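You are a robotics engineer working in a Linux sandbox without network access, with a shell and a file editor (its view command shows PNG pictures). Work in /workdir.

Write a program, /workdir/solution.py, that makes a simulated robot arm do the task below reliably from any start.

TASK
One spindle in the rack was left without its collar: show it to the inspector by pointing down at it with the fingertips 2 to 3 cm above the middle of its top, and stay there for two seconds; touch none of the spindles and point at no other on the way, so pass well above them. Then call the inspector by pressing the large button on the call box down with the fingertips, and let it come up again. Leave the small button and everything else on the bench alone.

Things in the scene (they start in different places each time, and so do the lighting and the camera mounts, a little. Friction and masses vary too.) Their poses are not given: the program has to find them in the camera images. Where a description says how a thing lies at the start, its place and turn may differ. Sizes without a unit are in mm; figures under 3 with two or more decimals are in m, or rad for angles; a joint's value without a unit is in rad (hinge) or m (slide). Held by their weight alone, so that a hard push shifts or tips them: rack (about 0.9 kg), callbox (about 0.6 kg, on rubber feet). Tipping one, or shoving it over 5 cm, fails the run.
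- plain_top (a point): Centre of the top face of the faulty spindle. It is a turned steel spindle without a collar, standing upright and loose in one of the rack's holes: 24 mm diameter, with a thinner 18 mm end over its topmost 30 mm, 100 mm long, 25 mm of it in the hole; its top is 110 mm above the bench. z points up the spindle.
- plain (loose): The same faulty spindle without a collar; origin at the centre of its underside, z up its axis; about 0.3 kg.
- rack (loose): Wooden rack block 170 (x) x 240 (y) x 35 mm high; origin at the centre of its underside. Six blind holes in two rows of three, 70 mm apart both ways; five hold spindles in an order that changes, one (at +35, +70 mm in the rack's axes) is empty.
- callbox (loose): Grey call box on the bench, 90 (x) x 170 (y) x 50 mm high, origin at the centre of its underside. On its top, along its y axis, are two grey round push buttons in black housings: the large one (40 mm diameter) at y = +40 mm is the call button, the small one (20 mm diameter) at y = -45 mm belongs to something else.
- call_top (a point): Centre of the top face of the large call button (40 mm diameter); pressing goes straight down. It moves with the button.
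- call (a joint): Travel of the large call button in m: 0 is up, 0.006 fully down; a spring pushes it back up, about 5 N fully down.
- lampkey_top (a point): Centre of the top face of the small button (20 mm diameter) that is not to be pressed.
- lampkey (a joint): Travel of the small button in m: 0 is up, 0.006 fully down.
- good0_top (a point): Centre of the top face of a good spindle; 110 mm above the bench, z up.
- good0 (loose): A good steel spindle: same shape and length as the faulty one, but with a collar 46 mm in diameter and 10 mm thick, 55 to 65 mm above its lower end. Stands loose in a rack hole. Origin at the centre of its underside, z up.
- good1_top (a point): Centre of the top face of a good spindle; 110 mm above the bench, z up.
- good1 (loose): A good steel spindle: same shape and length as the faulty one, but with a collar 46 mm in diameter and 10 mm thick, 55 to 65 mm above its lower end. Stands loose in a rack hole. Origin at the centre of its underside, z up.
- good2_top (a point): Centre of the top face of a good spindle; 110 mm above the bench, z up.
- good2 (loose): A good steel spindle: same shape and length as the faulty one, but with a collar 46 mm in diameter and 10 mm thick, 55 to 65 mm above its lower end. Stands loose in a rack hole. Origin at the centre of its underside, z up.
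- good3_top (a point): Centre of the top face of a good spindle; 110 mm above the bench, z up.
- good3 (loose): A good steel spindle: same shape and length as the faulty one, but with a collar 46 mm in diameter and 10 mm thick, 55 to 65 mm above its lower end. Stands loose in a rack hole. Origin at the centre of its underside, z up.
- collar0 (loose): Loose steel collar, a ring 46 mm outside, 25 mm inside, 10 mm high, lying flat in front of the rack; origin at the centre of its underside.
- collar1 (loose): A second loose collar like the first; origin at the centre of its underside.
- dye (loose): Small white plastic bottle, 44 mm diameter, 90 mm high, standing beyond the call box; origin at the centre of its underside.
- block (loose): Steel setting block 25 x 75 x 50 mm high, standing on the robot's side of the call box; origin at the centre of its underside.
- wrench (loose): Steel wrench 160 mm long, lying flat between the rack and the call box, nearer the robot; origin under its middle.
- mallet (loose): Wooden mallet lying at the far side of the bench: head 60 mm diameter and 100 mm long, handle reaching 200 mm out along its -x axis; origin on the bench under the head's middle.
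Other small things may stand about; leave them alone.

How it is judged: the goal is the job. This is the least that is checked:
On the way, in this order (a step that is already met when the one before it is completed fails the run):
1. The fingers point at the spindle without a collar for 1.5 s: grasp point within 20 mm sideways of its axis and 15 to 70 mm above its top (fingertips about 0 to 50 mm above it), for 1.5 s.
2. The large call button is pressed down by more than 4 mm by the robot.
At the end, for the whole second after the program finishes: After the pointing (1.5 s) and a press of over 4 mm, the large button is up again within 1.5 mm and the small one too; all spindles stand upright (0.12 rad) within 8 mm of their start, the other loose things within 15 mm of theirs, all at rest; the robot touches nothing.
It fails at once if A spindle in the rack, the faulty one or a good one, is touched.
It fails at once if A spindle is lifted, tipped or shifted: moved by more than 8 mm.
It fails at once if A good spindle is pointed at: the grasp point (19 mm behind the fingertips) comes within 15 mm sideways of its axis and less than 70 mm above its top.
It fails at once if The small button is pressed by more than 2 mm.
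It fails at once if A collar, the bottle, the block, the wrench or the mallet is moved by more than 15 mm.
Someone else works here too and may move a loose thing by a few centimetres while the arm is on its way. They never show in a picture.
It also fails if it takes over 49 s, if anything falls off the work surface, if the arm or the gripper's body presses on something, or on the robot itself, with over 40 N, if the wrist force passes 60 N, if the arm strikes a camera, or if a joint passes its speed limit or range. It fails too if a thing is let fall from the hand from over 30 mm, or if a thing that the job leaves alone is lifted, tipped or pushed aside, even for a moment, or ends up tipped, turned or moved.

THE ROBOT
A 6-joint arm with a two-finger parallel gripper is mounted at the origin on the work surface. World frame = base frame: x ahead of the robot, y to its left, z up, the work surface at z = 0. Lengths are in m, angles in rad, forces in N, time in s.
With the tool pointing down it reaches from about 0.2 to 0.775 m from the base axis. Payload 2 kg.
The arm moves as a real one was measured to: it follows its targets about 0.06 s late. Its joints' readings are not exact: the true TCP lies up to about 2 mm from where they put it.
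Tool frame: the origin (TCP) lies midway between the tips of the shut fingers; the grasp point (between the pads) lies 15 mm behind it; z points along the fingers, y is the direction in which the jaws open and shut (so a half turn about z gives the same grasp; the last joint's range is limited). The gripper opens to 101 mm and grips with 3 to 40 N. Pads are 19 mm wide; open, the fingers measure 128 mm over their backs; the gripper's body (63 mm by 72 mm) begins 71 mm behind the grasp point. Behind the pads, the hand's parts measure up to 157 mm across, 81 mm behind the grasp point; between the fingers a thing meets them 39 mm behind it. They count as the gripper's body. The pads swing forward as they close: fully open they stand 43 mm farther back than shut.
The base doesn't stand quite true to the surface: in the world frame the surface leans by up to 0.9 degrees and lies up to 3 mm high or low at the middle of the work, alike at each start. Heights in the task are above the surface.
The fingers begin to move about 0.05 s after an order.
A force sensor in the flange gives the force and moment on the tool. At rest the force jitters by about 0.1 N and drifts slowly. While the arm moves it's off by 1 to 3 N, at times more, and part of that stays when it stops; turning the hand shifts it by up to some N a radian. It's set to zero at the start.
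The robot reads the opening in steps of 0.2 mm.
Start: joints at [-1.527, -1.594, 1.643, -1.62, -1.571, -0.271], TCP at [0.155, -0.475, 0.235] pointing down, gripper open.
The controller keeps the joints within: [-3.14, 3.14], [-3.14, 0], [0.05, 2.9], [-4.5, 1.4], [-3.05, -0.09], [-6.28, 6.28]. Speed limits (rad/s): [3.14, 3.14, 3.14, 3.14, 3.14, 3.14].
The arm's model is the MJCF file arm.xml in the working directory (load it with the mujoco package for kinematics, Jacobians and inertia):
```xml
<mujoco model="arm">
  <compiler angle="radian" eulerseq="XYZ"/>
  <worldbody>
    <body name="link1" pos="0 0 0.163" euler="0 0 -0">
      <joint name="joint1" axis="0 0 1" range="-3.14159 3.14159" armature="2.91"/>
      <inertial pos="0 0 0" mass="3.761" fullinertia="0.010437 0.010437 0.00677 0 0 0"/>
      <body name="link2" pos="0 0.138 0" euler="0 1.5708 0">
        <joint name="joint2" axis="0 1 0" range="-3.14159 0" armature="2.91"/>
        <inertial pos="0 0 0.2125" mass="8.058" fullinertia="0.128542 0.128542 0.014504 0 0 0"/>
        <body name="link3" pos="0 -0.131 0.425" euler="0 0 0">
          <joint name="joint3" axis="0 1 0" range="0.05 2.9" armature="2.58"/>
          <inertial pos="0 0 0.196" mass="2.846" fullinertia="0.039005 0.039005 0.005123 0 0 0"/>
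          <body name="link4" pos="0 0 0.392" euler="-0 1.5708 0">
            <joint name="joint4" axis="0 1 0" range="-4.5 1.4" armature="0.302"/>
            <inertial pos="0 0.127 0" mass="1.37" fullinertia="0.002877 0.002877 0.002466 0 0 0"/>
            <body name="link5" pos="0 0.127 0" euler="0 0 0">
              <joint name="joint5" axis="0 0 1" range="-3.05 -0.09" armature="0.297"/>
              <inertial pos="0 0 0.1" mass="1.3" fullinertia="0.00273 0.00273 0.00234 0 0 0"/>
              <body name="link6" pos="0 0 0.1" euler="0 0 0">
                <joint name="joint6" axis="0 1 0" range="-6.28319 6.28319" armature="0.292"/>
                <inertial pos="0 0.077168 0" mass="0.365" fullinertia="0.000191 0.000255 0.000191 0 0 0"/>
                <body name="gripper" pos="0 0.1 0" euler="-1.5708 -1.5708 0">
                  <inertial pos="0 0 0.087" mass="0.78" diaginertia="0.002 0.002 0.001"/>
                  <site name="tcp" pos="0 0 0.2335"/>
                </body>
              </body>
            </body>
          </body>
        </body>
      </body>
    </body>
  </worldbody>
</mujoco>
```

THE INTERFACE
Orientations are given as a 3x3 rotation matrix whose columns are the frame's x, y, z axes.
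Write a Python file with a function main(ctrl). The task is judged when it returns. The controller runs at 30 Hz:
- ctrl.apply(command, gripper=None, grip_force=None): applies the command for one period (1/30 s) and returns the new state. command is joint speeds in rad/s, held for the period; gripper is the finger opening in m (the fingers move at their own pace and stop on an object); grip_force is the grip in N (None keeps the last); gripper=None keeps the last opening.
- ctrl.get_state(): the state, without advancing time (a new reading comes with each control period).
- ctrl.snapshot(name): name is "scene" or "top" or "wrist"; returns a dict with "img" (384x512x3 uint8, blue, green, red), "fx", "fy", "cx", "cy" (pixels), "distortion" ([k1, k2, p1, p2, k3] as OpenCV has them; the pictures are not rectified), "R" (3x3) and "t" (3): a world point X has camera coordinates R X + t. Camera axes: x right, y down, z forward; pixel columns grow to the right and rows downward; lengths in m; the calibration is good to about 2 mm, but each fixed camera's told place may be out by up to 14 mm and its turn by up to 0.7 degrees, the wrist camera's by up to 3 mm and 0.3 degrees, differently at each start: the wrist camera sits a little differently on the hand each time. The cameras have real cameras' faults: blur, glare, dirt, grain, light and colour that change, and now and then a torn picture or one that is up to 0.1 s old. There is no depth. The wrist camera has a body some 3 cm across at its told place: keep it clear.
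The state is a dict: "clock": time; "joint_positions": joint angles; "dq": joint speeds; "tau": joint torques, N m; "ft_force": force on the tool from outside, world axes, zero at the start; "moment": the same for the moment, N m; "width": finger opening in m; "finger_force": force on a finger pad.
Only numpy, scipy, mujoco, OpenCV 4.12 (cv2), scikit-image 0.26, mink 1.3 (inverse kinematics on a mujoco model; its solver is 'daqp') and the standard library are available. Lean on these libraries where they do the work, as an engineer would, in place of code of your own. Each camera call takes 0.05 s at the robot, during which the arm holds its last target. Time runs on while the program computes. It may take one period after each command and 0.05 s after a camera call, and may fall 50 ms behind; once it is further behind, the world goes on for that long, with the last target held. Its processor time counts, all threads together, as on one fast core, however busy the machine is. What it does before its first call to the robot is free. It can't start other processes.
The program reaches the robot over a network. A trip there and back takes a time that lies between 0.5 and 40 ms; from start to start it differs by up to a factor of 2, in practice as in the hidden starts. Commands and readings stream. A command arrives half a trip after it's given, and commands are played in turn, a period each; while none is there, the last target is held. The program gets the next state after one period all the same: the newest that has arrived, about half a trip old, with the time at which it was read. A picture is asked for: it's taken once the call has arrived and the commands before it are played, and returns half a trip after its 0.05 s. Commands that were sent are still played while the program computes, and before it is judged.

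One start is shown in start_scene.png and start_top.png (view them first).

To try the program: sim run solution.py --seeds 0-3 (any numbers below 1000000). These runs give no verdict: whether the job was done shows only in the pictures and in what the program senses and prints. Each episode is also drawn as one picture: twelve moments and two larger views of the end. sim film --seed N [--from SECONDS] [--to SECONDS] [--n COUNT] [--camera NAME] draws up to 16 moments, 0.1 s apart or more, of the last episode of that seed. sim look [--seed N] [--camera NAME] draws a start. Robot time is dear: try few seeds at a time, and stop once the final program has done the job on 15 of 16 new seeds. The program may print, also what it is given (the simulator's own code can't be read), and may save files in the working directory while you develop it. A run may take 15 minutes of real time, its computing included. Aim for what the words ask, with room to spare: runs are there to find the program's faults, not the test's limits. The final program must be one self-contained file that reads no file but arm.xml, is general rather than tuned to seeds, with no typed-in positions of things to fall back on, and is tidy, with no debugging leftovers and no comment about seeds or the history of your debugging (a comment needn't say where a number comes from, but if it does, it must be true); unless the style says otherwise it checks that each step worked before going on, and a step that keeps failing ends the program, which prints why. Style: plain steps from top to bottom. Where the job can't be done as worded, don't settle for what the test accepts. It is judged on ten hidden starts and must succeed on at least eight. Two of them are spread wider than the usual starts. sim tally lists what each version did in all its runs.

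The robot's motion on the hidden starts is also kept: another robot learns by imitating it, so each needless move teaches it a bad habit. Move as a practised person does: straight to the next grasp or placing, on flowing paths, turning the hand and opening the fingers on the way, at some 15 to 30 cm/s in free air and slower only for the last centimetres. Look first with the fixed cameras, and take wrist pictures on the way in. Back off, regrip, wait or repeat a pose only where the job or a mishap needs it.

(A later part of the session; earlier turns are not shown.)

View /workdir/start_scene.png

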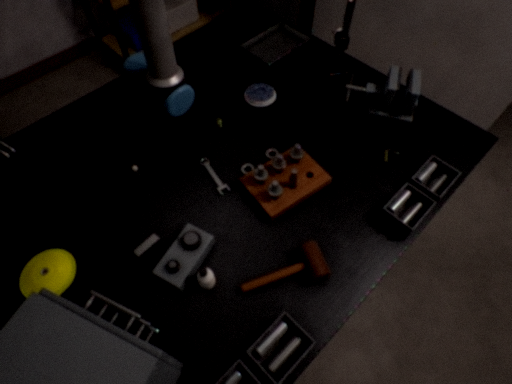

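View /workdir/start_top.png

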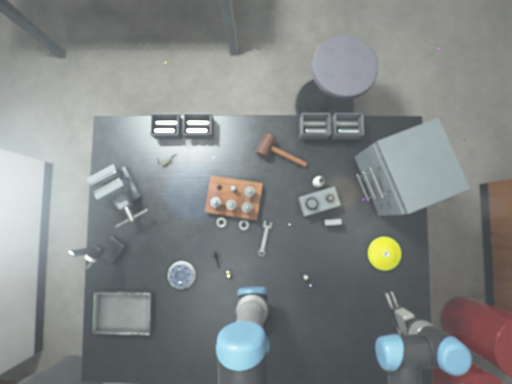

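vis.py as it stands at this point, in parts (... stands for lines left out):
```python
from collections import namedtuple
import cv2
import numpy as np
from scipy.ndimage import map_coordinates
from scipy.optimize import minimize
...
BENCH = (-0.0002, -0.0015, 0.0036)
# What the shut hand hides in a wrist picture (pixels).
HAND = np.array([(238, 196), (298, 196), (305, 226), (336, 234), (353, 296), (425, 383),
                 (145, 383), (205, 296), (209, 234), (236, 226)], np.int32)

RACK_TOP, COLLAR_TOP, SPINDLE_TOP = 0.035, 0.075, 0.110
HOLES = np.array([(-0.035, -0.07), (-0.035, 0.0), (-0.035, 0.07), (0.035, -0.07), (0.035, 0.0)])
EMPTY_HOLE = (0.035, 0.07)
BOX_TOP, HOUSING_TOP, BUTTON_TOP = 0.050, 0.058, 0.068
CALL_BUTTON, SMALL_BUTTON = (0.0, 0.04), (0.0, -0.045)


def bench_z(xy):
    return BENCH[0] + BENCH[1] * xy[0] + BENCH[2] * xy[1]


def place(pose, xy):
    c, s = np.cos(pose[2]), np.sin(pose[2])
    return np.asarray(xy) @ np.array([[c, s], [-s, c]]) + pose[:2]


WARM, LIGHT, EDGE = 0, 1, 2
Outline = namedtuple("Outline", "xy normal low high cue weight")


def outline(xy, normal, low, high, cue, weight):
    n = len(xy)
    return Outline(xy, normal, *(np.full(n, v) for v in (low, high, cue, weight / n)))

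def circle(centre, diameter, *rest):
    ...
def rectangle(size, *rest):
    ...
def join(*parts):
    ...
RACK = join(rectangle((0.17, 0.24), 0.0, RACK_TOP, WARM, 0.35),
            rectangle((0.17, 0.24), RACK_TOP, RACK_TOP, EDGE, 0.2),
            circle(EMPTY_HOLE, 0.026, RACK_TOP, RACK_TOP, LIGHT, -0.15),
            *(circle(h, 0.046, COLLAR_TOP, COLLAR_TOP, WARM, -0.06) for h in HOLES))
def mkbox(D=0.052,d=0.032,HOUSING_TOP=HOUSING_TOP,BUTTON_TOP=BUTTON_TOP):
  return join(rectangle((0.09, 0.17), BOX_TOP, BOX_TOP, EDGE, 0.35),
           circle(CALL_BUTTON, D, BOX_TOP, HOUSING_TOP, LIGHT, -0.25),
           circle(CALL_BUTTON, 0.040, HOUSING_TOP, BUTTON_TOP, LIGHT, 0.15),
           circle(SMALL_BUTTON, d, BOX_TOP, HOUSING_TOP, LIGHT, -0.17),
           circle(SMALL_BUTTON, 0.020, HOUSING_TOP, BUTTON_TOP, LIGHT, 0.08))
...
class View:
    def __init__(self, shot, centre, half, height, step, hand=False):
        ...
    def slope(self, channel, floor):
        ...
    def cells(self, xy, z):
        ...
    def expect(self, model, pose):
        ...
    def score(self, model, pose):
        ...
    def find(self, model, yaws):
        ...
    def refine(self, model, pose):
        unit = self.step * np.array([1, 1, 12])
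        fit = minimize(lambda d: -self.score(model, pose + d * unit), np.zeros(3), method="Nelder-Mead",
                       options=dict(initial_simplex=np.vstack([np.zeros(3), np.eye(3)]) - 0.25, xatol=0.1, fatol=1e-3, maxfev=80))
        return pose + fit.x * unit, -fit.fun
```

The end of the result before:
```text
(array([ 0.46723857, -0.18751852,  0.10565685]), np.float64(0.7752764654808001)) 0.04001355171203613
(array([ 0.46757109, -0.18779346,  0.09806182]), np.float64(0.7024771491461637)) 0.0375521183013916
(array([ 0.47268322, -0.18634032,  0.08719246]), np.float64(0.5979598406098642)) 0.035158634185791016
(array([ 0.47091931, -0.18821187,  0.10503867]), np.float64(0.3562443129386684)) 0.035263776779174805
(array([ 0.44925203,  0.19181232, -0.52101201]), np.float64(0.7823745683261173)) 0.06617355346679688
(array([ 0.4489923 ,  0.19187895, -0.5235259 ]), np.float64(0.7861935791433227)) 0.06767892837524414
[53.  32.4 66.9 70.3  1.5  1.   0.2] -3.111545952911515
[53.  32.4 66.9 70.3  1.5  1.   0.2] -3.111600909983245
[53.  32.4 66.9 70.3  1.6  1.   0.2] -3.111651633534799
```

```bash
cd /workdir; cat > ov.py <<'E'
from vis import *
import pickle
pics,log=pickle.load(open('data/cal0.pkl','rb'))
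pose=np.array([.4687,-.1865,.107])
out=[]
for p in pics[:4]:
    c=p[2]; im=cv2.resize(c['img'][100:280,200:420],None,fx=4,fy=4,interpolation=cv2.INTER_CUBIC)
    K=np.array([[c['fx'],0,c['cx']],[0,c['fy'],c['cy']],[0,0,1]])
    for o,z,col in [(rectangle((.09,.17),0,0,0,1),.05,(0,0,255))]+[(circle(b,d,0,0,0,1),z,col) for b,D in ((CALL_BUTTON,.04),(SMALL_BUTTON,.02)) for d,z,col in ((D+.012,.05,(255,0,0)),(D+.012,.06,(0,200,0)),(D,.072,(0,0,255)))]:
        P=np.c_[place(pose,o.xy),np.full(len(o.xy),z+bench_z(pose))]
        uv=cv2.projectPoints(P,cv2.Rodrigues(c['R'])[0],c['t'],K,c['distortion'])[0][:,0]
        for u in uv: cv2.circle(im,tuple(((u-(200,100)+.5)*4).astype(int)),2,col,-1)
    out.append(im)
cv2.imwrite('v.png',np.vstack([np.hstack(out[:2]),np.hstack(out[2:])]))
E
python ov.py
```

View /workdir/v.png

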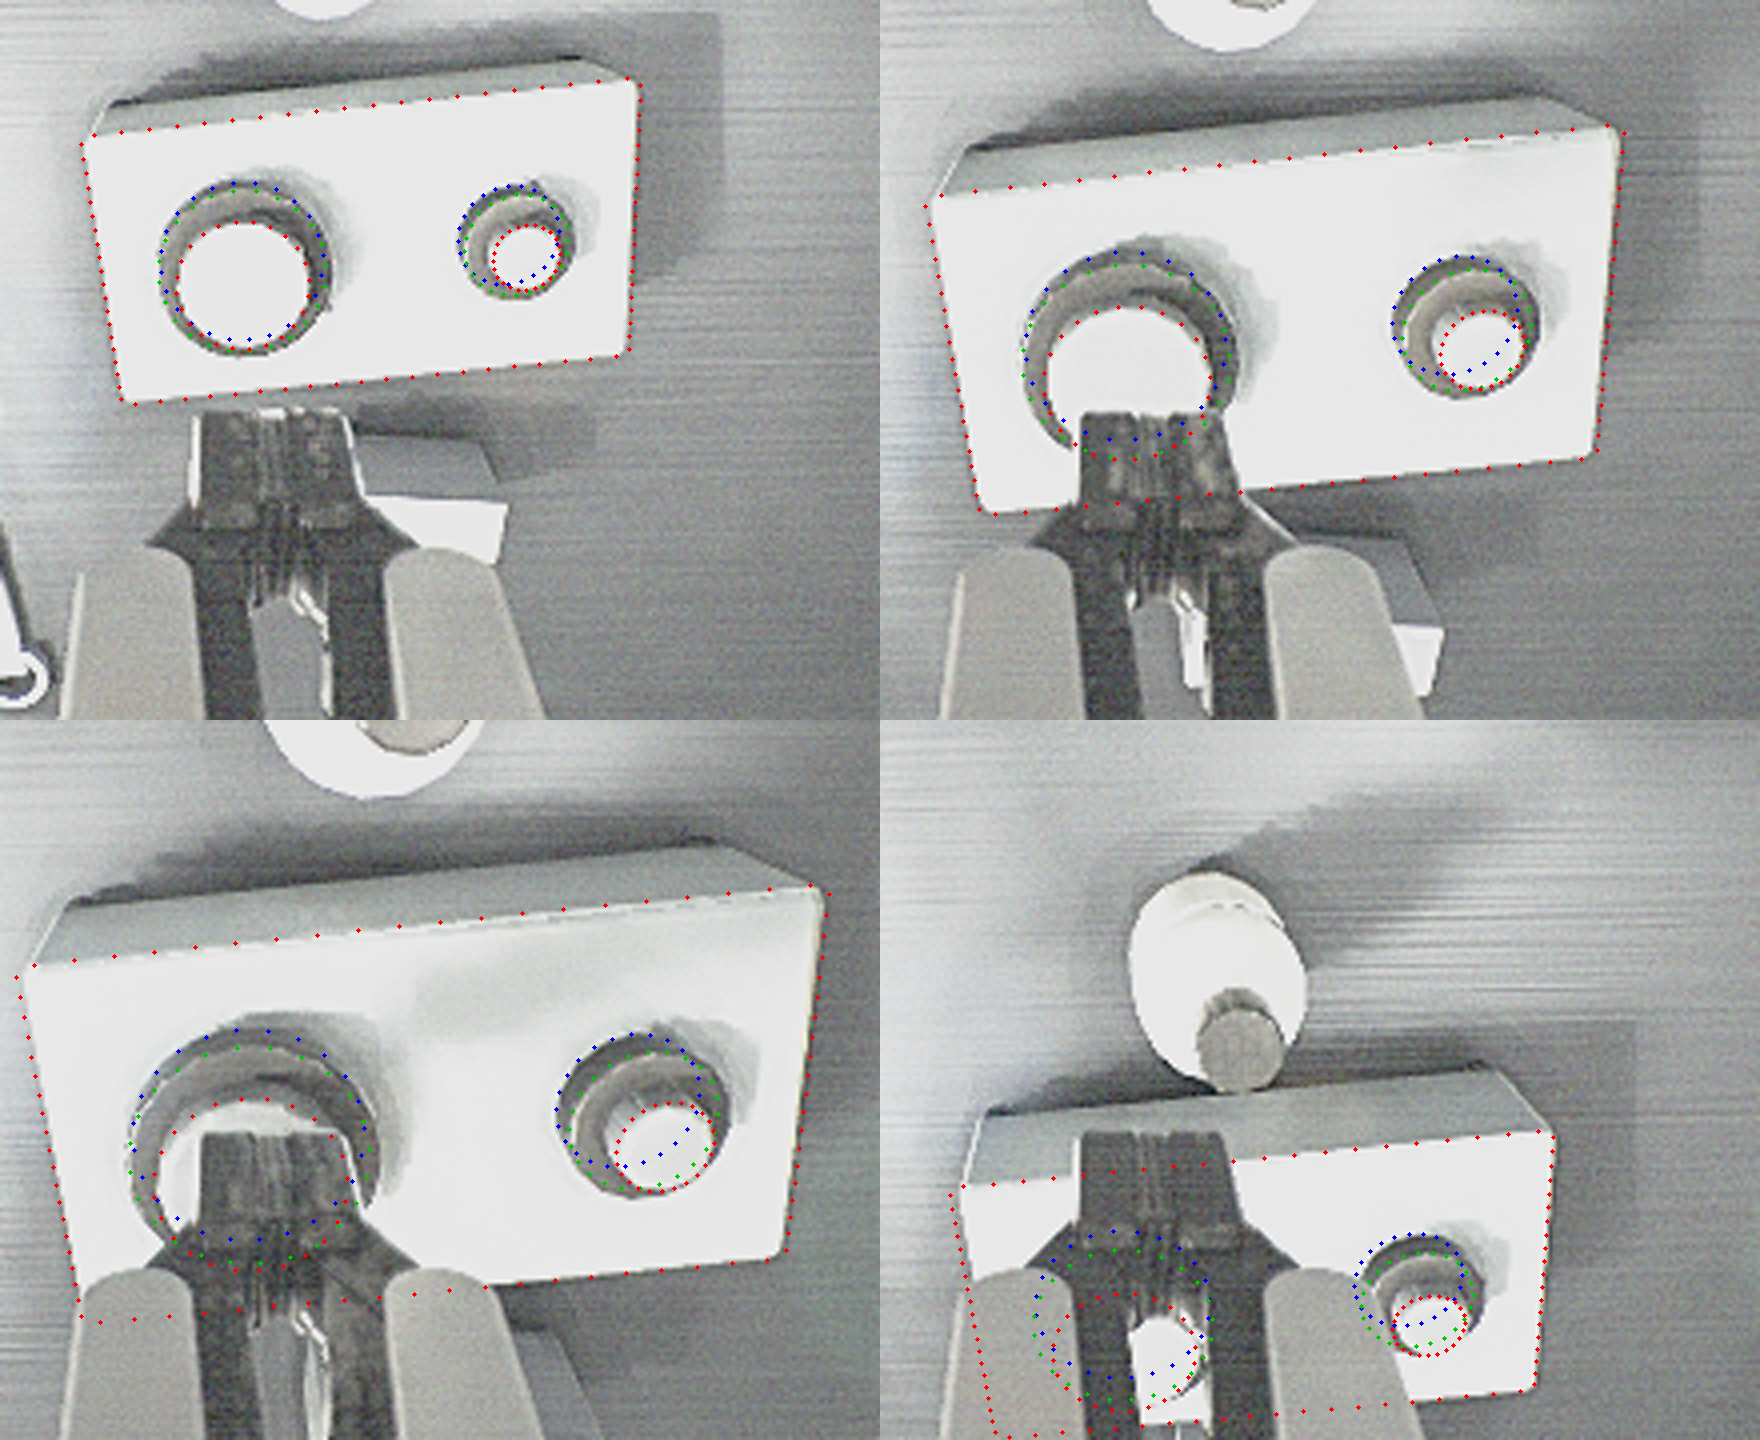

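```bash
cd /workdir; sed -i 's/0.050, 0.058, 0.068/0.050, 0.062, 0.073/; s/0.040, HOUSING_TOP, BUTTON_TOP/0.040, BUTTON_TOP-.003, BUTTON_TOP/; s/0.020, HOUSING_TOP, BUTTON_TOP/0.020, BUTTON_TOP-.003, BUTTON_TOP/' vis.py
cat > ttop.py <<'E'
from vis import *
import pickle,time,glob
cal=pickle.load(open(sorted(glob.glob('data/g*'))[0],'rb'))['top'][0]
np.set_printoptions(precision=2,suppress=True,linewidth=200)
out=[]
for s in range(2,42):
    c=dict(cal,img=cv2.imread('looks/top_%d.png'%s))
    t=time.time()
    v=View(c,(.53,0),(.33,.56),.05,.004)
    Y=np.radians(np.arange(-180,180,6))
    r,rs=v.find(RACK,Y); B=np.array(v.best); r2=B[np.cos(B[:,3]-r[2])<0]; rf=v.refine(RACK,r2[r2[:,0].argmax(),1:])[1]
    b,bs=v.find(BOX,Y); B=np.array(v.best); b2=B[(np.cos(B[:,3]-b[2])<0)|(np.hypot(*(B[:,1:3]-b[:2]).T)>.05)]; bf=v.refine(BOX,b2[b2[:,0].argmax(),1:])[1]
    t=time.time()-t
    e=np.array([v.score(circle(h,.046,COLLAR_TOP,COLLAR_TOP,WARM,-1),r) for h in HOLES])
    w=np.array([np.median(map_coordinates(v.warmth,v.cells(place(r,circle(h,.036,0,0,0,1).xy),COLLAR_TOP).T,order=1)) for h in HOLES])
    print(s,r,'%.2f/%.2f'%(rs,rf),b,'%.2f/%.2f'%(bs,bf),e,w,e.argmin()==w.argmax(),'%.2f'%t)
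    im=cv2.resize(v.img.astype(np.uint8),None,fx=2,fy=2)
    for xy,z,col in ((place(r,HOLES[e.argmin()]),.1,(0,0,255)),(place(b,CALL_BUTTON),.07,(0,255,0))):
        cv2.circle(im,tuple((v.cells(xy,z)[0,::-1]*2).astype(int)),4,col,-1)
    out.append(im[::-1,::-1][70:270,90:470])
cv2.imwrite('v.png',np.vstack([np.hstack(out[i:i+5]) for i in range(0,40,5)]))
E
python ttop.py
```

View /workdir/v.png

```text
2 [ 0.55  0.25 -0.26] 0.81/0.62 [ 0.58 -0.15 -0.53] 0.72/0.37 [0.91 0.88 0.89 0.93 0.34] [0.03 0.02 0.01 0.04 0.23] True 1.13
3 [ 0.57 -0.35 -0.33] 0.94/0.84 [ 0.59  0.29 -0.07] 0.72/0.36 [0.8  0.98 0.98 0.97 0.98] [0.16 0.02 0.03 0.01 0.02] True 1.14
4 [ 0.58  0.17 -0.27] 0.92/0.81 [ 0.52 -0.29 -0.12] 0.77/0.40 [0.55 0.99 0.98 0.98 0.98] [0.24 0.05 0.05 0.04 0.05] True 1.17
5 [ 0.48 -0.18  0.04] 0.94/0.71 [ 0.51  0.23 -0.31] 0.72/0.39 [0.95 0.96 0.98 0.98 0.74] [-0.04 -0.05 -0.04 -0.05  0.13] True 1.10
6 [ 0.46  0.17 -0.18] 0.85/0.63 [ 0.51 -0.24  0.09] 0.70/0.36 [0.91 0.9  0.45 0.91 0.89] [0.02 0.02 0.21 0.04 0.03] True 1.10
7 [ 0.61 -0.14 -0.31] 0.93/0.65 [0.65 0.21 0.66] 0.73/0.39 [0.98 0.98 0.98 0.6  0.97] [0.04 0.03 0.04 0.21 0.03] True 1.10
8 [ 0.55  0.18 -0.16] 0.94/0.68 [ 0.55 -0.16 -0.19] 0.71/0.34 [0.99 0.98 0.82 0.99 0.98] [0.02 0.01 0.22 0.01 0.01] True 1.16
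9 [ 0.64 -0.3   0.31] 0.81/0.56 [0.65 0.27 0.51] 0.60/0.28 [0.85 0.29 0.84 0.84 0.85] [0.01 0.15 0.01 0.02 0.01] True 1.12
10 [ 0.67  0.23 -0.33] 0.93/0.83 [ 0.65 -0.17  0.48] 0.75/0.41 [0.71 0.98 0.98 0.98 0.97] [0.2  0.02 0.02 0.01 0.02] True 1.11
11 [ 0.49  0.16 -0.71] 0.82/0.60 [ 0.45 -0.33 -0.42] 0.48/0.29 [0.9  0.92 0.62 0.8  0.86] [0.   0.   0.07 0.   0.  ] True 1.16
12 [ 0.64 -0.14 -0.22] 0.93/0.73 [ 0.64  0.26 -0.57] 0.74/0.35 [0.98 0.98 0.98 0.79 0.98] [0.01 0.02 0.02 0.17 0.02] True 1.09
13 [ 0.55 -0.23 -0.58] 0.90/0.65 [ 0.6   0.23 -0.27] 0.62/0.32 [0.95 0.6  0.95 0.93 0.95] [0.02 0.17 0.02 0.01 0.02] True 1.17
14 [ 0.67 -0.17  0.34] 0.86/0.78 [0.71 0.18 0.09] 0.74/0.42 [0.7  0.95 0.96 0.84 0.93] [ 0.11 -0.01 -0.01  0.    0.  ] True 1.24
15 [ 0.68  0.19 -0.27] 0.94/0.67 [ 0.64 -0.16 -0.03] 0.65/0.43 [0.98 0.85 0.98 0.98 0.98] [0.02 0.2  0.02 0.02 0.03] True 1.17
16 [ 0.48 -0.3  -0.09] 0.75/0.51 [0.45 0.12 0.56] 0.75/0.45 [0.74 0.82 0.9  0.8  0.26] [0.   0.01 0.01 0.01 0.17] True 1.16
17 [0.52 0.18 0.15] 0.88/0.61 [ 0.47 -0.36 -0.31] 0.74/0.39 [0.97 0.95 0.9  0.58 0.96] [-0.   -0.    0.    0.15  0.  ] True 1.17
18 [ 0.71 -0.14  0.22] 0.90/0.67 [ 0.67  0.17 -0.05] 0.64/0.30 [0.86 0.65 0.98 0.89 0.94] [0.   0.1  0.01 0.01 0.01] True 1.20
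19 [ 0.58 -0.11 -0.35] 0.93/0.73 [ 0.58  0.18 -0.47] 0.78/0.45 [0.98 0.68 0.98 0.97 0.97] [0.03 0.21 0.05 0.03 0.03] True 1.22
20 [ 0.65 -0.16 -0.06] 0.92/0.68 [0.66 0.16 0.41] 0.70/0.42 [0.98 0.98 0.97 0.84 0.98] [-0.02 -0.03 -0.03  0.13 -0.04] True 1.18
21 [ 0.62  0.18 -0.45] 0.89/0.72 [ 0.56 -0.07 -0.26] 0.78/0.47 [0.66 0.98 0.97 0.97 0.97] [0.21 0.02 0.02 0.01 0.01] True 1.22
22 [ 0.55 -0.24 -0.13] 0.93/0.65 [0.53 0.22 0.55] 0.73/0.45 [0.98 0.98 0.98 0.78 0.98] [0.01 0.02 0.02 0.22 0.02] True 1.17
23 [ 0.64  0.18 -0.47] 0.94/0.69 [ 0.6  -0.25 -0.62] 0.72/0.43 [0.98 0.98 0.85 0.98 0.98] [0.03 0.02 0.2  0.03 0.04] True 1.27
24 [ 0.49 -0.31 -0.04] 0.94/0.70 [ 0.49  0.27 -0.5 ] 0.59/0.32 [0.98 0.8  0.99 0.98 0.99] [0.1  0.29 0.09 0.09 0.1 ] True 1.21
25 [ 0.46  0.21 -0.18] 0.91/0.67 [ 0.45 -0.28  0.1 ] 0.77/0.40 [0.94 0.95 0.7  0.94 0.95] [0.02 0.02 0.19 0.03 0.03] True 1.17
26 [ 0.6   0.19 -0.09] 0.94/0.69 [ 0.6  -0.27 -0.11] 0.77/0.40 [0.99 0.83 0.98 0.97 0.98] [-0.04  0.13 -0.04 -0.04 -0.04] True 1.19
27 [ 0.66 -0.33 -0.22] 0.95/0.69 [ 0.67  0.2  -0.6 ] 0.78/0.42 [0.97 0.98 0.81 0.97 0.98] [0.04 0.03 0.21 0.05 0.05] True 1.18
28 [ 0.55  0.17 -0.07] 0.94/0.67 [ 0.52 -0.36  0.35] 0.73/0.41 [0.98 0.98 0.86 0.97 0.98] [0.04 0.04 0.21 0.05 0.05] True 1.20
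29 [ 0.62  0.19 -0.39] 0.88/0.75 [ 0.62 -0.24  0.04] 0.73/0.34 [0.73 0.98 0.98 0.98 0.98] [0.29 0.04 0.02 0.06 0.03] True 1.17
30 [ 0.46  0.22 -0.06] 0.94/0.69 [ 0.47 -0.18 -0.67] 0.78/0.38 [0.99 0.81 0.98 0.98 0.98] [0.01 0.22 0.01 0.01 0.01] True 1.19
31 [ 0.6  -0.21 -0.1 ] 0.85/0.60 [ 0.61  0.19 -0.36] 0.70/0.39 [0.86 0.88 0.88 0.84 0.57] [0.02 0.02 0.03 0.03 0.17] True 1.27
32 [ 0.54 -0.13 -0.18] 0.92/0.67 [0.52 0.3  0.24] 0.54/0.37 [0.96 0.95 0.97 0.97 0.77] [0.03 0.03 0.03 0.03 0.18] True 1.24
33 [ 0.62 -0.28 -0.13] 0.91/0.84 [0.64 0.19 0.23] 0.75/0.41 [0.78 0.98 0.99 0.98 0.98] [0.24 0.05 0.06 0.05 0.05] True 1.20
34 [ 0.52  0.21 -0.19] 0.93/0.65 [ 0.52 -0.22  0.51] 0.72/0.41 [0.98 0.99 0.72 0.98 0.99] [0.12 0.1  0.29 0.12 0.1 ] True 1.27
35 [ 0.6  -0.25  0.54] 0.92/0.70 [0.61 0.18 0.32] 0.78/0.37 [0.98 0.98 0.73 0.98 0.98] [0.01 0.02 0.21 0.01 0.02] True 1.21
36 [ 0.46  0.14 -0.06] 0.94/0.64 [ 0.48 -0.32  0.04] 0.79/0.40 [0.98 0.85 0.98 0.98 0.98] [0.   0.18 0.   0.01 0.01] True 1.17
37 [ 0.47 -0.33 -0.04] 0.93/0.83 [ 0.48  0.32 -0.09] 0.44/0.28 [0.6  0.97 0.98 0.98 0.98] [ 0.19 -0.    0.    0.01  0.01] True 1.11
38 [ 0.53  0.08 -0.13] 0.93/0.64 [ 0.56 -0.27 -0.19] 0.73/0.39 [0.98 0.99 0.98 0.99 0.64] [0.03 0.02 0.02 0.04 0.23] True 1.11
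39 [ 0.56 -0.26 -0.45] 0.78/0.58 [ 0.54  0.26 -0.2 ] 0.75/0.45 [0.84 0.46 0.81 0.81 0.81] [-0.01  0.02 -0.02  0.    0.  ] True 1.14
40 [ 0.58 -0.24  0.03] 0.94/0.85 [ 0.6   0.28 -0.19] 0.71/0.34 [0.79 0.98 0.98 0.97 0.98] [0.18 0.01 0.02 0.02 0.02] True 1.11
41 [0.54 0.17 0.18] 0.95/0.68 [ 0.54 -0.28  0.3 ] 0.80/0.43 [0.97 0.98 0.98 0.98 0.82] [0.   0.01 0.02 0.01 0.17] True 1.12
```

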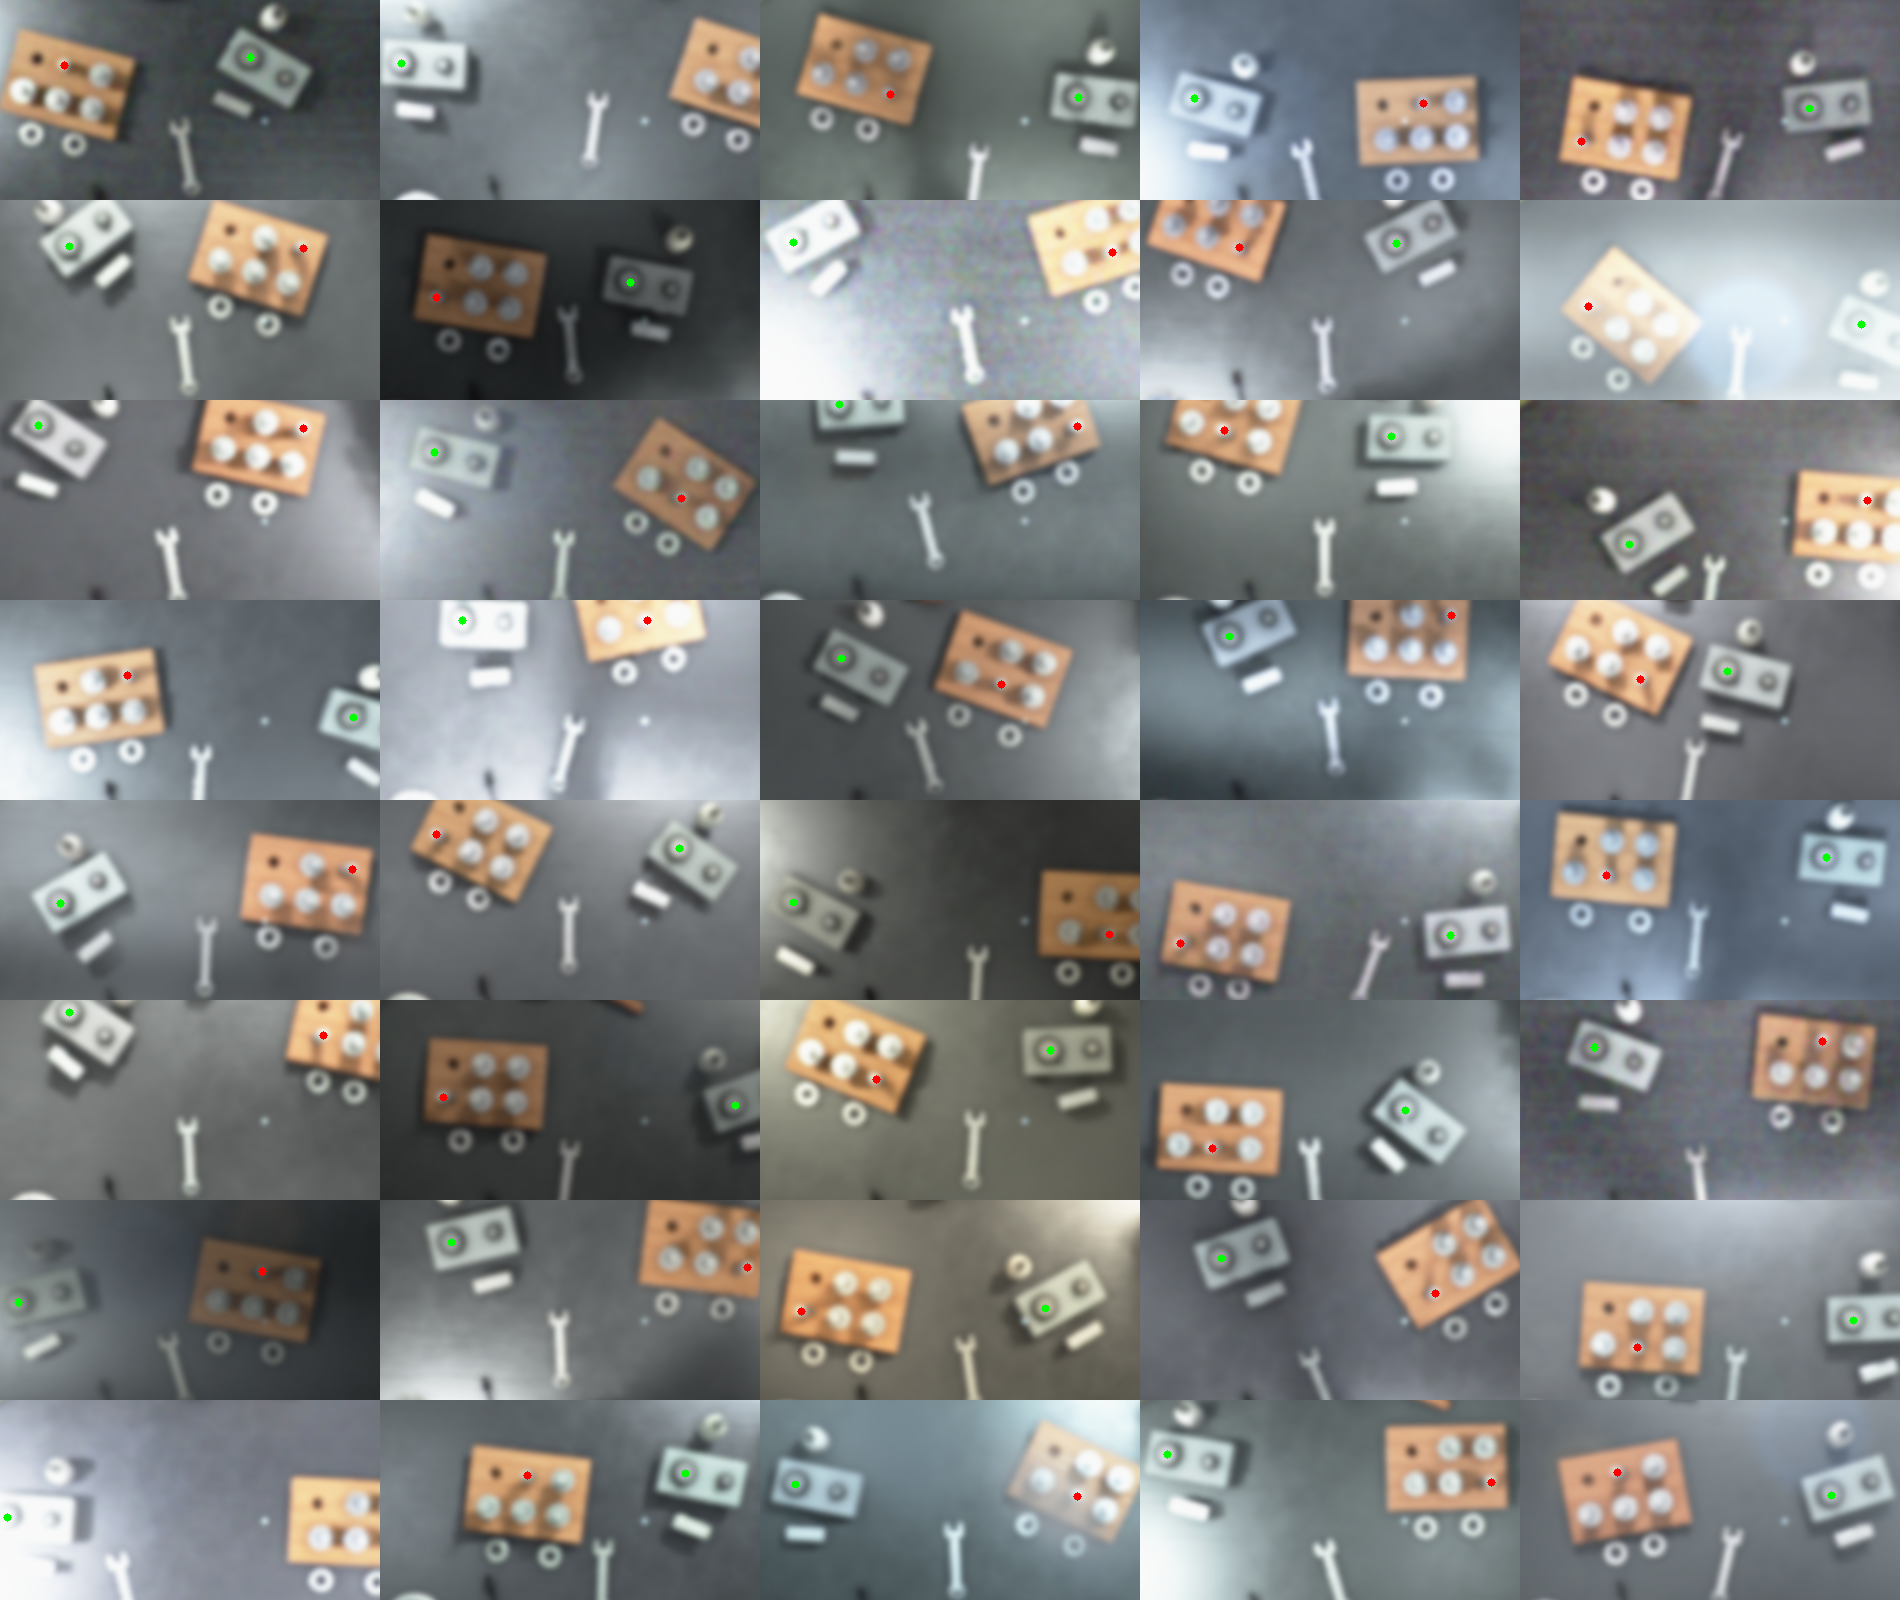

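```bash
cd /workdir; cat > solution.py <<'E'
"""Point at the spindle that has no collar, then press the large button of the call box.

The rack and the call box are found by matching their known outlines to the pictures: first
all over the bench with a fixed camera, then closely with the wrist camera on the way in.
A pose on the bench is (x, y, yaw). Units are m, rad, N and s.
"""
from collections import namedtuple

import cv2
import mink
import mujoco
import numpy as np
from scipy.ndimage import map_coordinates
from scipy.optimize import minimize
from scipy.spatial.transform import Rotation

# The cell
DT = 1 / 30
REACH = (0.2, 0.8)
BENCH_PLANE = (-0.0002, -0.0015, 0.0036)        # height at the base, slopes along x and y
WORK_CENTRE, WORK_HALF = (0.53, 0.0), (0.37, 0.58)
HAND_IN_PICTURE = np.array([(238, 196), (298, 196), (305, 226), (336, 234), (353, 296), (425, 383),
                            (145, 383), (205, 296), (209, 234), (236, 226)], np.int32)

# The things, in their own axes
RACK_TOP, COLLAR_TOP, SPINDLE_TOP = 0.035, 0.075, 0.110
FULL_HOLES = np.array([(-0.035, -0.07), (-0.035, 0.0), (-0.035, 0.07), (0.035, -0.07), (0.035, 0.0)])
EMPTY_HOLE = (0.035, 0.07)
BOX_TOP, HOUSING_TOP, BUTTON_TOP, BUTTON_TRAVEL = 0.050, 0.062, 0.073, 0.006
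CALL_BUTTON, SMALL_BUTTON = (0.0, 0.04), (0.0, -0.045)

# Heights of the fingertips above the bench
TRAVEL_HEIGHT = 0.235
RACK_LOOK_HEIGHT = 0.205
RACK_CLEAR_HEIGHT = 0.185
POINT_HEIGHT = SPINDLE_TOP + 0.025
BOX_LOOK_HEIGHT = BUTTON_TOP + 0.08
PRESS_HEIGHT = BUTTON_TOP + 0.007

# Motion and checks
TRAVEL_SPEED, APPROACH_SPEED, LOOK_SPEED, PRESS_SPEED, CREEP_SPEED = 0.28, 0.16, 0.05, 0.02, 0.004
ACCELERATION = 0.6
POINT_TIME = 2.2
POINT_TOLERANCE = 0.005
BOTTOM_FORCE = 8.0
MIN_MATCH = 0.4
TRIES = 3


class Failed(Exception):
    """A step could not be done."""


def place(pose, xy):
    """Points given in the axes of a thing at `pose`, in world x and y."""
    c, s = np.cos(pose[2]), np.sin(pose[2])
    return np.asarray(xy) @ np.array([[c, s], [-s, c]]) + pose[:2]


def above(xy, height):
    """The world point at `height` over the bench."""
    return np.array([*xy, height + np.dot(BENCH_PLANE, (1, *xy))])


# ---------------------------------------------------------------- seeing

# An outline is the rim of an upright prism that runs from `low` to `high`. Its cue says how it
# shows: redder inside, lighter inside (the opposite with a negative weight), or as any edge.
Outline = namedtuple("Outline", "xy normal low high cue weight")
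REDDER, LIGHTER, EDGE = range(3)


def outline(xy, normal, low, high, cue, weight):
    return Outline(xy, normal, *(np.full(len(xy), v) for v in (low, high, cue, weight / len(xy))))


ANGLES = np.linspace(0, 2 * np.pi, 24, endpoint=False)
RING = np.c_[np.cos(ANGLES), np.sin(ANGLES)]


def circle(centre, diameter, *looks):
    return outline(centre + RING * diameter / 2, RING, *looks)


def rectangle(size, *looks):
    normal = np.repeat([(1.0, 0), (0, 1), (-1, 0), (0, -1)], 20, axis=0)
    along = np.tile(np.linspace(-0.95, 0.95, 20), 4)[:, None] * normal[:, ::-1]
    return outline((normal + along) * size / 2, normal, *looks)


def join(*parts):
    return Outline(*map(np.concatenate, zip(*parts)))


# `height` is where most of the outline lies; `cell` is the grain of a close look.
Thing = namedtuple("Thing", "name height cell outline")
RACK = Thing("rack", RACK_TOP, 0.003, join(
    rectangle((0.17, 0.24), 0.0, RACK_TOP, REDDER, 0.35),
    rectangle((0.17, 0.24), RACK_TOP, RACK_TOP, EDGE, 0.2),
    circle(EMPTY_HOLE, 0.026, RACK_TOP, RACK_TOP, LIGHTER, -0.15),
    *(circle(hole, 0.046, COLLAR_TOP, COLLAR_TOP, REDDER, -0.06) for hole in FULL_HOLES)))
BOX = Thing("call box", BOX_TOP, 0.002, join(
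    rectangle((0.09, 0.17), BOX_TOP, BOX_TOP, EDGE, 0.35),
    circle(CALL_BUTTON, 0.052, BOX_TOP, HOUSING_TOP, LIGHTER, -0.25),
    circle(CALL_BUTTON, 0.040, BUTTON_TOP, BUTTON_TOP, LIGHTER, 0.15),
    circle(SMALL_BUTTON, 0.032, BOX_TOP, HOUSING_TOP, LIGHTER, -0.17),
    circle(SMALL_BUTTON, 0.020, BUTTON_TOP, BUTTON_TOP, LIGHTER, 0.08)))


class View:
    """A picture redrawn on a level grid over the bench: rows along x, columns along y."""

    def __init__(self, shot, centre, half, height, cell, hidden=None):
        R, t = np.asarray(shot["R"]), np.asarray(shot["t"])
        self.centre, self.height, self.cell = centre, height, cell
        self.corner = np.subtract(centre, half)
        self.eye = -R.T @ t - (0, 0, above(centre, 0)[2])

        rows, columns = np.ceil(2 * np.asarray(half) / cell).astype(int)
        to_camera = np.c_[R[:, 1] * cell, R[:, 0] * cell, R @ (above(centre, height) - (*half, 0)) + t]
        lens = np.array([[shot["fx"], 0, shot["cx"]], [0, shot["fy"], shot["cy"]], [0, 0, 1]])
        maps = cv2.initUndistortRectifyMap(lens, np.asarray(shot["distortion"]), None,
                                           np.linalg.inv(to_camera), (columns, rows), cv2.CV_32FC1)
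        clear = np.ones(shot["img"].shape[:2], np.float32)
        if hidden is not None:
            cv2.fillPoly(clear, [hidden], 0)
        self.seen = cv2.erode(cv2.remap(clear, *maps, cv2.INTER_NEAREST), np.ones((3, 3)))

        img = cv2.GaussianBlur(shot["img"].astype(np.float32), (0, 0), 0.7)
        img = cv2.GaussianBlur(cv2.remap(img, *maps, cv2.INTER_LINEAR), (0, 0), 0.7)
        blue, green, red = cv2.split(img)
        self.redness = (red - blue) / (red + blue + 20)
        lighter = self.slope(np.log(blue + green + red + 30), 0.015)
        self.cues = {REDDER: self.slope(self.redness, 0.01), LIGHTER: lighter, EDGE: lighter ** 2}

    def slope(self, channel, floor):
        """The gradient as x + iy, scaled so that faint and strong edges count about alike."""
        gradient = (cv2.Sobel(channel, -1, 0, 1) + 1j * cv2.Sobel(channel, -1, 1, 0)) / 8
        size = np.abs(gradient)
        noise = max(floor, 3 * np.median(size))
        return (gradient * self.seen / np.hypot(size, noise)).astype(np.complex64)

    def cells(self, xy, z):
        """Where on the grid points at height z appear."""
        scale = np.reshape((self.eye[2] - self.height) / (self.eye[2] - z), (-1, 1))
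        return (self.eye[:2] + (xy - self.eye[:2]) * scale - self.corner) / self.cell

    def expect(self, shape, pose):
        """The cells on which an outline falls, and the weighted gradient to be found there."""
        xy, normal = place(pose, shape.xy), place((0, 0, pose[2]), shape.normal)
        facing = np.sum((self.eye[:2] - xy) * normal, axis=1) > 0
        inward = -normal @ (1, 1j)
        return (self.cells(xy, np.where(facing, shape.low, shape.high)),
                np.where(shape.cue == EDGE, inward ** 2, inward) * shape.weight)

    def match(self, shape, pose):
        """How well the visible part of an outline fits at a pose; 1 is perfect."""
        cells, wanted = self.expect(shape, pose)
        total = 0.0
        for cue in np.unique(shape.cue):
            own = shape.cue == cue
            total += np.vdot(wanted[own], map_coordinates(self.cues[cue], cells[own].T, order=1)).real
        return total / max(map_coordinates(self.seen, cells.T, order=1) @ np.abs(shape.weight), 0.6)

    def slide(self, shape, yaw):
        """(score, x, y, yaw) of the best place on the grid for an outline at one yaw."""
        cells, wanted = self.expect(shape, (*self.centre, yaw))
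        first = cells.min(axis=0).round()
        index = (cells - first).round().astype(int)
        scores = 0
        for cue in np.unique(shape.cue):
            own = shape.cue == cue
            template = np.zeros(index.max(axis=0) + 1, np.complex64)
            np.add.at(template, tuple(index[own].T), wanted[own])
            pair = (a[..., None].view(np.float32) for a in (self.cues[cue], template))
            scores = scores + cv2.matchTemplate(*pair, cv2.TM_CCORR)
        best = np.unravel_index(scores.argmax(), scores.shape)
        return (scores[best], *(self.centre + (best - first) * self.cell), yaw)

    def find(self, shape, yaws):
        """The best pose of an outline, and its match."""
        rough = np.array(max(self.slide(shape, yaw) for yaw in yaws)[1:])
        unit = self.cell * np.array([1, 1, 12])
        fit = minimize(lambda d: -self.match(shape, rough + d * unit), np.zeros(3), method="Nelder-Mead",
                       options=dict(initial_simplex=np.eye(4, 3) - 0.25, xatol=0.1, fatol=1e-3, maxfev=60))
        return rough + fit.x * unit, -fit.fun

    def bareness(self, rack):
        """For each spindle, how much more wood than at the others shows in the place of its collar."""
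        wood = np.full(len(FULL_HOLES), np.nan)
        for i, hole in enumerate(FULL_HOLES):
            cells = self.cells(place(rack, hole + 0.018 * RING), COLLAR_TOP).T
            seen = map_coordinates(self.seen, cells, order=0) > 0
            if seen.mean() > 0.5:
                wood[i] = np.median(map_coordinates(self.redness, cells, order=1)[seen])
        return np.nan_to_num(wood - np.nanmedian(wood))


Sighting = namedtuple("Sighting", "pose match view")


def look_over_bench(ctrl, thing):
    """Find a thing anywhere in the work area with the fixed cameras."""
    for camera in ("top", "scene") * TRIES:
        view = View(ctrl.snapshot(camera), WORK_CENTRE, WORK_HALF, thing.height, 0.004)
        pose, match = view.find(thing.outline, np.radians(np.arange(-180, 180, 8)))
        if match > MIN_MATCH:
            return Sighting(pose, match, view)
    raise Failed(f"the fixed cameras do not show the {thing.name}")


def look_closely(ctrl, thing, near):
    """Find a thing with the wrist camera, within some 8 cm and 20 degrees of the pose `near`."""
    half = np.abs(place((0, 0, near[2]), thing.outline.xy)).max(axis=0) + 0.09
    for _ in range(2 * TRIES):
        view = View(ctrl.snapshot("wrist"), near[:2], half, thing.height, thing.cell, HAND_IN_PICTURE)
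        pose, match = view.find(thing.outline, near[2] + np.radians(np.arange(-18, 19, 6)))
        if match > MIN_MATCH:
            return Sighting(pose, match, view)
    raise Failed(f"the wrist camera does not show the {thing.name}")


def plain_hole(bareness):
    """The hole, in the rack's axes, whose spindle clearly has no collar."""
    second, best = np.sort(bareness)[-2:]
    if best < 0.02 or second > 0.6 * best:
        raise Failed("cannot tell which spindle has no collar")
    return FULL_HOLES[np.argmax(bareness)]


# ---------------------------------------------------------------- moving

def rounded(points, leg=0.085):
    """A dense path along a polyline, with its corners rounded."""
    path = [points[:1]]
    u = np.linspace(0, 1, 40)[:, None]
    for i in range(1, len(points) - 1):
        ends = []
        for j in (i - 1, i + 1):
            side = points[j] - points[i]
            share = 1.0 if j in (0, len(points) - 1) else 0.5
            ends.append(points[i] + side * min(share, leg / max(np.linalg.norm(side), 1e-9)))
        path.append((1 - u) ** 2 * ends[0] + 2 * u * (1 - u) * points[i] + u ** 2 * ends[1])
    path = np.vstack(path + [points[-1:]])
    along = np.r_[0, np.cumsum(np.linalg.norm(np.diff(path, axis=0), axis=1))]
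    even = np.linspace(0, along[-1], int(along[-1] / 0.001) + 3)
    return np.column_stack([np.interp(even, along, axis) for axis in path.T]), even


def timed(path, along, start_speed, top_speed, end_speed):
    """A path's points, one for each period, within the speed and acceleration limits."""
    step = along[1]
    bend = np.linalg.norm(np.gradient(np.gradient(path, step, axis=0), step, axis=0), axis=1)
    limit = np.minimum(top_speed ** 2, 2 * ACCELERATION / (bend + 1e-9))
    limit[[0, -1]] = start_speed ** 2, end_speed ** 2
    gain = 2 * ACCELERATION * along
    speed = np.sqrt(np.minimum(np.minimum.accumulate(limit - gain) + gain,
                               np.minimum.accumulate((limit + gain)[::-1])[::-1] - gain).clip(0))
    clock = np.r_[0, np.cumsum(2 * step / (speed[1:] + speed[:-1]))]
    ticks = np.linspace(0, clock[-1], int(np.ceil(clock[-1] / DT)) + 1)[1:]
    return np.column_stack([np.interp(ticks, clock, axis) for axis in path.T])


class Arm:
    """Moves the shut fingers, pointing down, with the wrist camera turned to the far side."""

    def __init__(self, ctrl):
        model = mujoco.MjModel.from_xml_path("arm.xml")
        self.ordered, self.measured = mink.Configuration(model), mink.Configuration(model)
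        self.task = mink.FrameTask("tcp", "site", position_cost=1.0, orientation_cost=1.0)
        self.limits = [mink.ConfigurationLimit(model),
                       mink.VelocityLimit(model, {f"joint{i + 1}": 2.0 for i in range(6)})]
        self.ctrl, self.state = ctrl, ctrl.get_state()
        self.ordered.update(self.state["joint_positions"])
        tool = self.ordered.get_transform_frame_to_world("tcp", "site")
        self.target, self.yaw = tool.translation().copy(), tool.rotation().compute_yaw_radians()
        self.speed = 0.0
        self.loads = []

    def tip(self):
        self.measured.update(self.state["joint_positions"])
        return self.measured.get_transform_frame_to_world("tcp", "site").translation().copy()

    def step(self, target):
        down = mink.SO3.from_matrix(Rotation.from_euler("xz", (np.pi, self.yaw)).as_matrix())
        self.task.set_target(mink.SE3.from_rotation_and_translation(down, target))
        speeds = mink.solve_ik(self.ordered, [self.task], DT, "daqp", damping=1e-6, limits=self.limits)
        self.ordered.integrate_inplace(speeds, DT)
        self.state = self.ctrl.apply(speeds, gripper=0.0, grip_force=20.0)
        self.target = target
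        self.loads.append(self.state["ft_force"][2])

    def move(self, *points, speed=TRAVEL_SPEED, end_speed=0.0):
        """Flow past the points to the last one, squaring the hand to the bench on the way."""
        if not REACH[0] < np.hypot(*points[-1][:2]) < REACH[1]:
            raise Failed(f"{points[-1].round(3)} is out of reach")
        targets = timed(*rounded(np.array([self.target, *points])), self.speed, speed, end_speed)
        turn = np.linspace(0, np.pi, len(targets) + 1)[1:]
        for target, self.yaw in zip(targets, self.yaw * (1 + np.cos(turn)) / 2):
            self.step(target)
        self.speed = end_speed

    def hold(self, until):
        self.speed = 0.0
        self.step(self.target)
        while self.state["clock"] < until:
            self.step(self.target)


# ---------------------------------------------------------------- the job

def point_at(ctrl, arm, rack, hole):
    """Come down over the spindle in `hole` and stay there; follow the rack if it gets moved."""
    for _ in range(TRIES):
        spindle = place(rack, hole)
        way = [above(spindle, POINT_HEIGHT)]
        if arm.target[2] > RACK_CLEAR_HEIGHT:
            way.insert(0, above(spindle, RACK_CLEAR_HEIGHT))
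        elif np.linalg.norm(spindle - arm.target[:2]) > 0.02:
            way[:0] = above(arm.target[:2], RACK_LOOK_HEIGHT), above(spindle, RACK_LOOK_HEIGHT)
        arm.move(*way, speed=APPROACH_SPEED)

        arrival = arm.state["clock"]
        for wait in (0.2, POINT_TIME - 0.3):
            arm.hold(arrival + wait)
            rack = np.median([look_closely(ctrl, RACK, rack).pose for _ in range(3)], axis=0)
            miss = np.linalg.norm(above(place(rack, hole), POINT_HEIGHT) - arm.tip())
            if miss > POINT_TOLERANCE:
                print(f"the fingertips are {miss * 1000:.0f} mm off the spindle; correcting")
                break
        else:
            arm.hold(arrival + POINT_TIME)
            print(f"pointed for {arm.state['clock'] - arrival:.1f} s, {miss * 1000:.1f} mm off by the wrist camera")
            return
    raise Failed("could not keep the fingertips over the spindle")


def press(arm, button):
    """Push down until the button bottoms out. True if its spring and its stop were both felt."""
    top = above(button, BUTTON_TOP)[2]
    free = np.median(arm.loads[-5:])
    heights, forces = [arm.tip()[2]], [0.0]
    while forces[-1] < BOTTOM_FORCE and arm.target[2] > top - BUTTON_TRAVEL - 0.004:
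        speed = np.interp(forces[-1], (1.0, 4.5), (PRESS_SPEED, CREEP_SPEED))
        arm.step(arm.target - (0, 0, speed * DT))
        heights.append(arm.tip()[2])
        forces.append(arm.loads[-1] - free)
    arm.speed = 0.0
    rise = np.array(heights) - heights[-1]
    spring = np.array(forces)[(rise > 0.001) & (rise < 0.003)]
    print(f"pressed to {(top - heights[-1]) * 1000:.1f} mm below the button's top with {forces[-1]:.1f} N")
    return forces[-1] >= BOTTOM_FORCE and spring.size > 0 and np.median(spring) > 1.5


def call_inspector(ctrl, arm, box):
    """Press the call button and let it come up; look again and repeat if the press missed."""
    for _ in range(TRIES):
        sighting = look_closely(ctrl, BOX, box)
        box = sighting.pose
        button = place(box, CALL_BUTTON)
        print(f"call button at {button.round(3)}, match {sighting.match:.2f}")
        arm.move(above(button, BUTTON_TOP + 0.04), above(button, PRESS_HEIGHT),
                 speed=APPROACH_SPEED, end_speed=PRESS_SPEED)
        pressed = press(arm, button)
        arm.move(above(button, BOX_LOOK_HEIGHT), speed=APPROACH_SPEED)
        if pressed:
            return
    raise Failed("could not press the call button")


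def main(ctrl):
    cv2.setNumThreads(1)
    arm = Arm(ctrl)
    try:
        # 1. Find the rack, its plain spindle and the call box with the fixed cameras.
        rack = look_over_bench(ctrl, RACK)
        box = look_over_bench(ctrl, BOX)
        bareness = rack.view.bareness(rack.pose)
        spindle = place(rack.pose, FULL_HOLES[np.argmax(bareness)])
        print(f"rack at {rack.pose.round(3)}, match {rack.match:.2f}; "
              f"call box at {box.pose.round(3)}, match {box.match:.2f}")

        # 2. Go there well above the spindles, shutting the fingers, and look again on the way down.
        arm.move(above(spindle, TRAVEL_HEIGHT), above(spindle, RACK_LOOK_HEIGHT), end_speed=LOOK_SPEED)
        if arm.state["width"] > 0.003:
            raise Failed("the fingers did not shut")
        rack = look_closely(ctrl, RACK, rack.pose)
        hole = plain_hole(bareness + rack.view.bareness(rack.pose))
        print(f"plain spindle at {place(rack.pose, hole).round(3)}, match {rack.match:.2f}")

        # 3. Point at it.
        point_at(ctrl, arm, rack.pose, hole)

        # 4. Rise clear of the spindles and arc over to the call button.
        button = place(box.pose, CALL_BUTTON)
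        arm.move(above(arm.target[:2], TRAVEL_HEIGHT), above(button, TRAVEL_HEIGHT),
                 above(button, BOX_LOOK_HEIGHT), end_speed=LOOK_SPEED)

        # 5. Press it and let go.
        call_inspector(ctrl, arm, box.pose)
        print("done")
    except Failed as reason:
        print(f"stopped: {reason}")
E
cat > tail.txt <<'E'

_main = main
def main(ctrl):
    import pickle, time, os
    class P:
        def __init__(s): s.shots=[]; s.states=[]
        def get_state(s): return ctrl.get_state()
        def apply(s,c,**k):
            st=ctrl.apply(c,**k); s.states.append((np.array(c),st)); return st
        def snapshot(s,n):
            r=ctrl.snapshot(n); s.shots.append((n,len(s.states),r)); return r
    p=P()
    try: _main(p)
    finally:
        f='data/r%d_%d.pkl'%(time.time(),os.getpid()); print(f)
        pickle.dump((p.shots,p.states),open(f,'wb'))
E
cat solution.py tail.txt > dev.py; sim run dev.py --seeds 0-3
```

```text
seed 0: ran (13.34 s, 0.87 s of it while the program computed)
  peaks (forces smoothed over 0.04 s; joint_speed as a share of its limit): {'wrist_N': 8.28, 'joint_speed': 0.29}
  printed:
    rack at [ 0.461  0.196 -0.549], match 0.89; call box at [ 0.478 -0.185  0.065], match 0.79
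    plain spindle at [0.419 0.209], match 0.80
    pointed for 2.2 s, 0.5 mm off by the wrist camera
    call button at [ 0.465 -0.147], match 0.88
    pressed to 7.1 mm below the button's top with 8.0 N
    done
    data/r1799222283_5159.pkl
seed 1: ran (13.15 s, 0.91 s of it while the program computed)
  peaks (forces smoothed over 0.04 s; joint_speed as a share of its limit): {'wrist_N': 8.87, 'joint_speed': 0.2}
  printed:
    rack at [ 0.611 -0.124  0.798], match 0.93; call box at [0.646 0.209 0.112], match 0.76
    plain spindle at [ 0.694 -0.167], match 0.89
    pointed for 2.2 s, 0.4 mm off by the wrist camera
    call button at [0.651 0.234], match 0.79
    pressed to 7.1 mm below the button's top with 8.6 N
    done
    data/r1799222283_5162.pkl
seed 2: ran (13.78 s, 0.84 s of it while the program computed)
  peaks (forces smoothed over 0.04 s; joint_speed as a share of its limit): {'wrist_N': 9.02, 'joint_speed': 0.25}
  printed:
    rack at [ 0.546  0.254 -0.237], match 0.79; call box at [ 0.59  -0.155 -0.507], match 0.73
    plain spindle at [0.566 0.24 ], match 0.90
    pointed for 2.2 s, 1.1 mm off by the wrist camera
    call button at [ 0.594 -0.122], match 0.85
    pressed to 7.2 mm below the button's top with 9.6 N
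    done
    data/r1799222283_5160.pkl
seed 3: ran (13.15 s, 0.84 s of it while the program computed)
  peaks (forces smoothed over 0.04 s; joint_speed as a share of its limit): {'wrist_N': 8.45, 'joint_speed': 0.2}
  printed:
    rack at [ 0.553 -0.333 -0.289], match 0.93; call box at [ 0.553  0.319 -0.023], match 0.72
    plain spindle at [ 0.496 -0.379], match 0.93
    pointed for 2.2 s, 1.0 mm off by the wrist camera
    call button at [0.553 0.366], match 0.84
    pressed to 7.0 mm below the button's top with 8.5 N
    done
    data/r1799222282_5163.pkl
seed 0 drawn, picture: /workdir/pics/film_7_0.png
seed 1 drawn, picture: /workdir/pics/film_7_1.png
seed 2 drawn, picture: /workdir/pics/film_7_2.png
seed 3 drawn, picture: /workdir/pics/film_7_3.png
4 run
```

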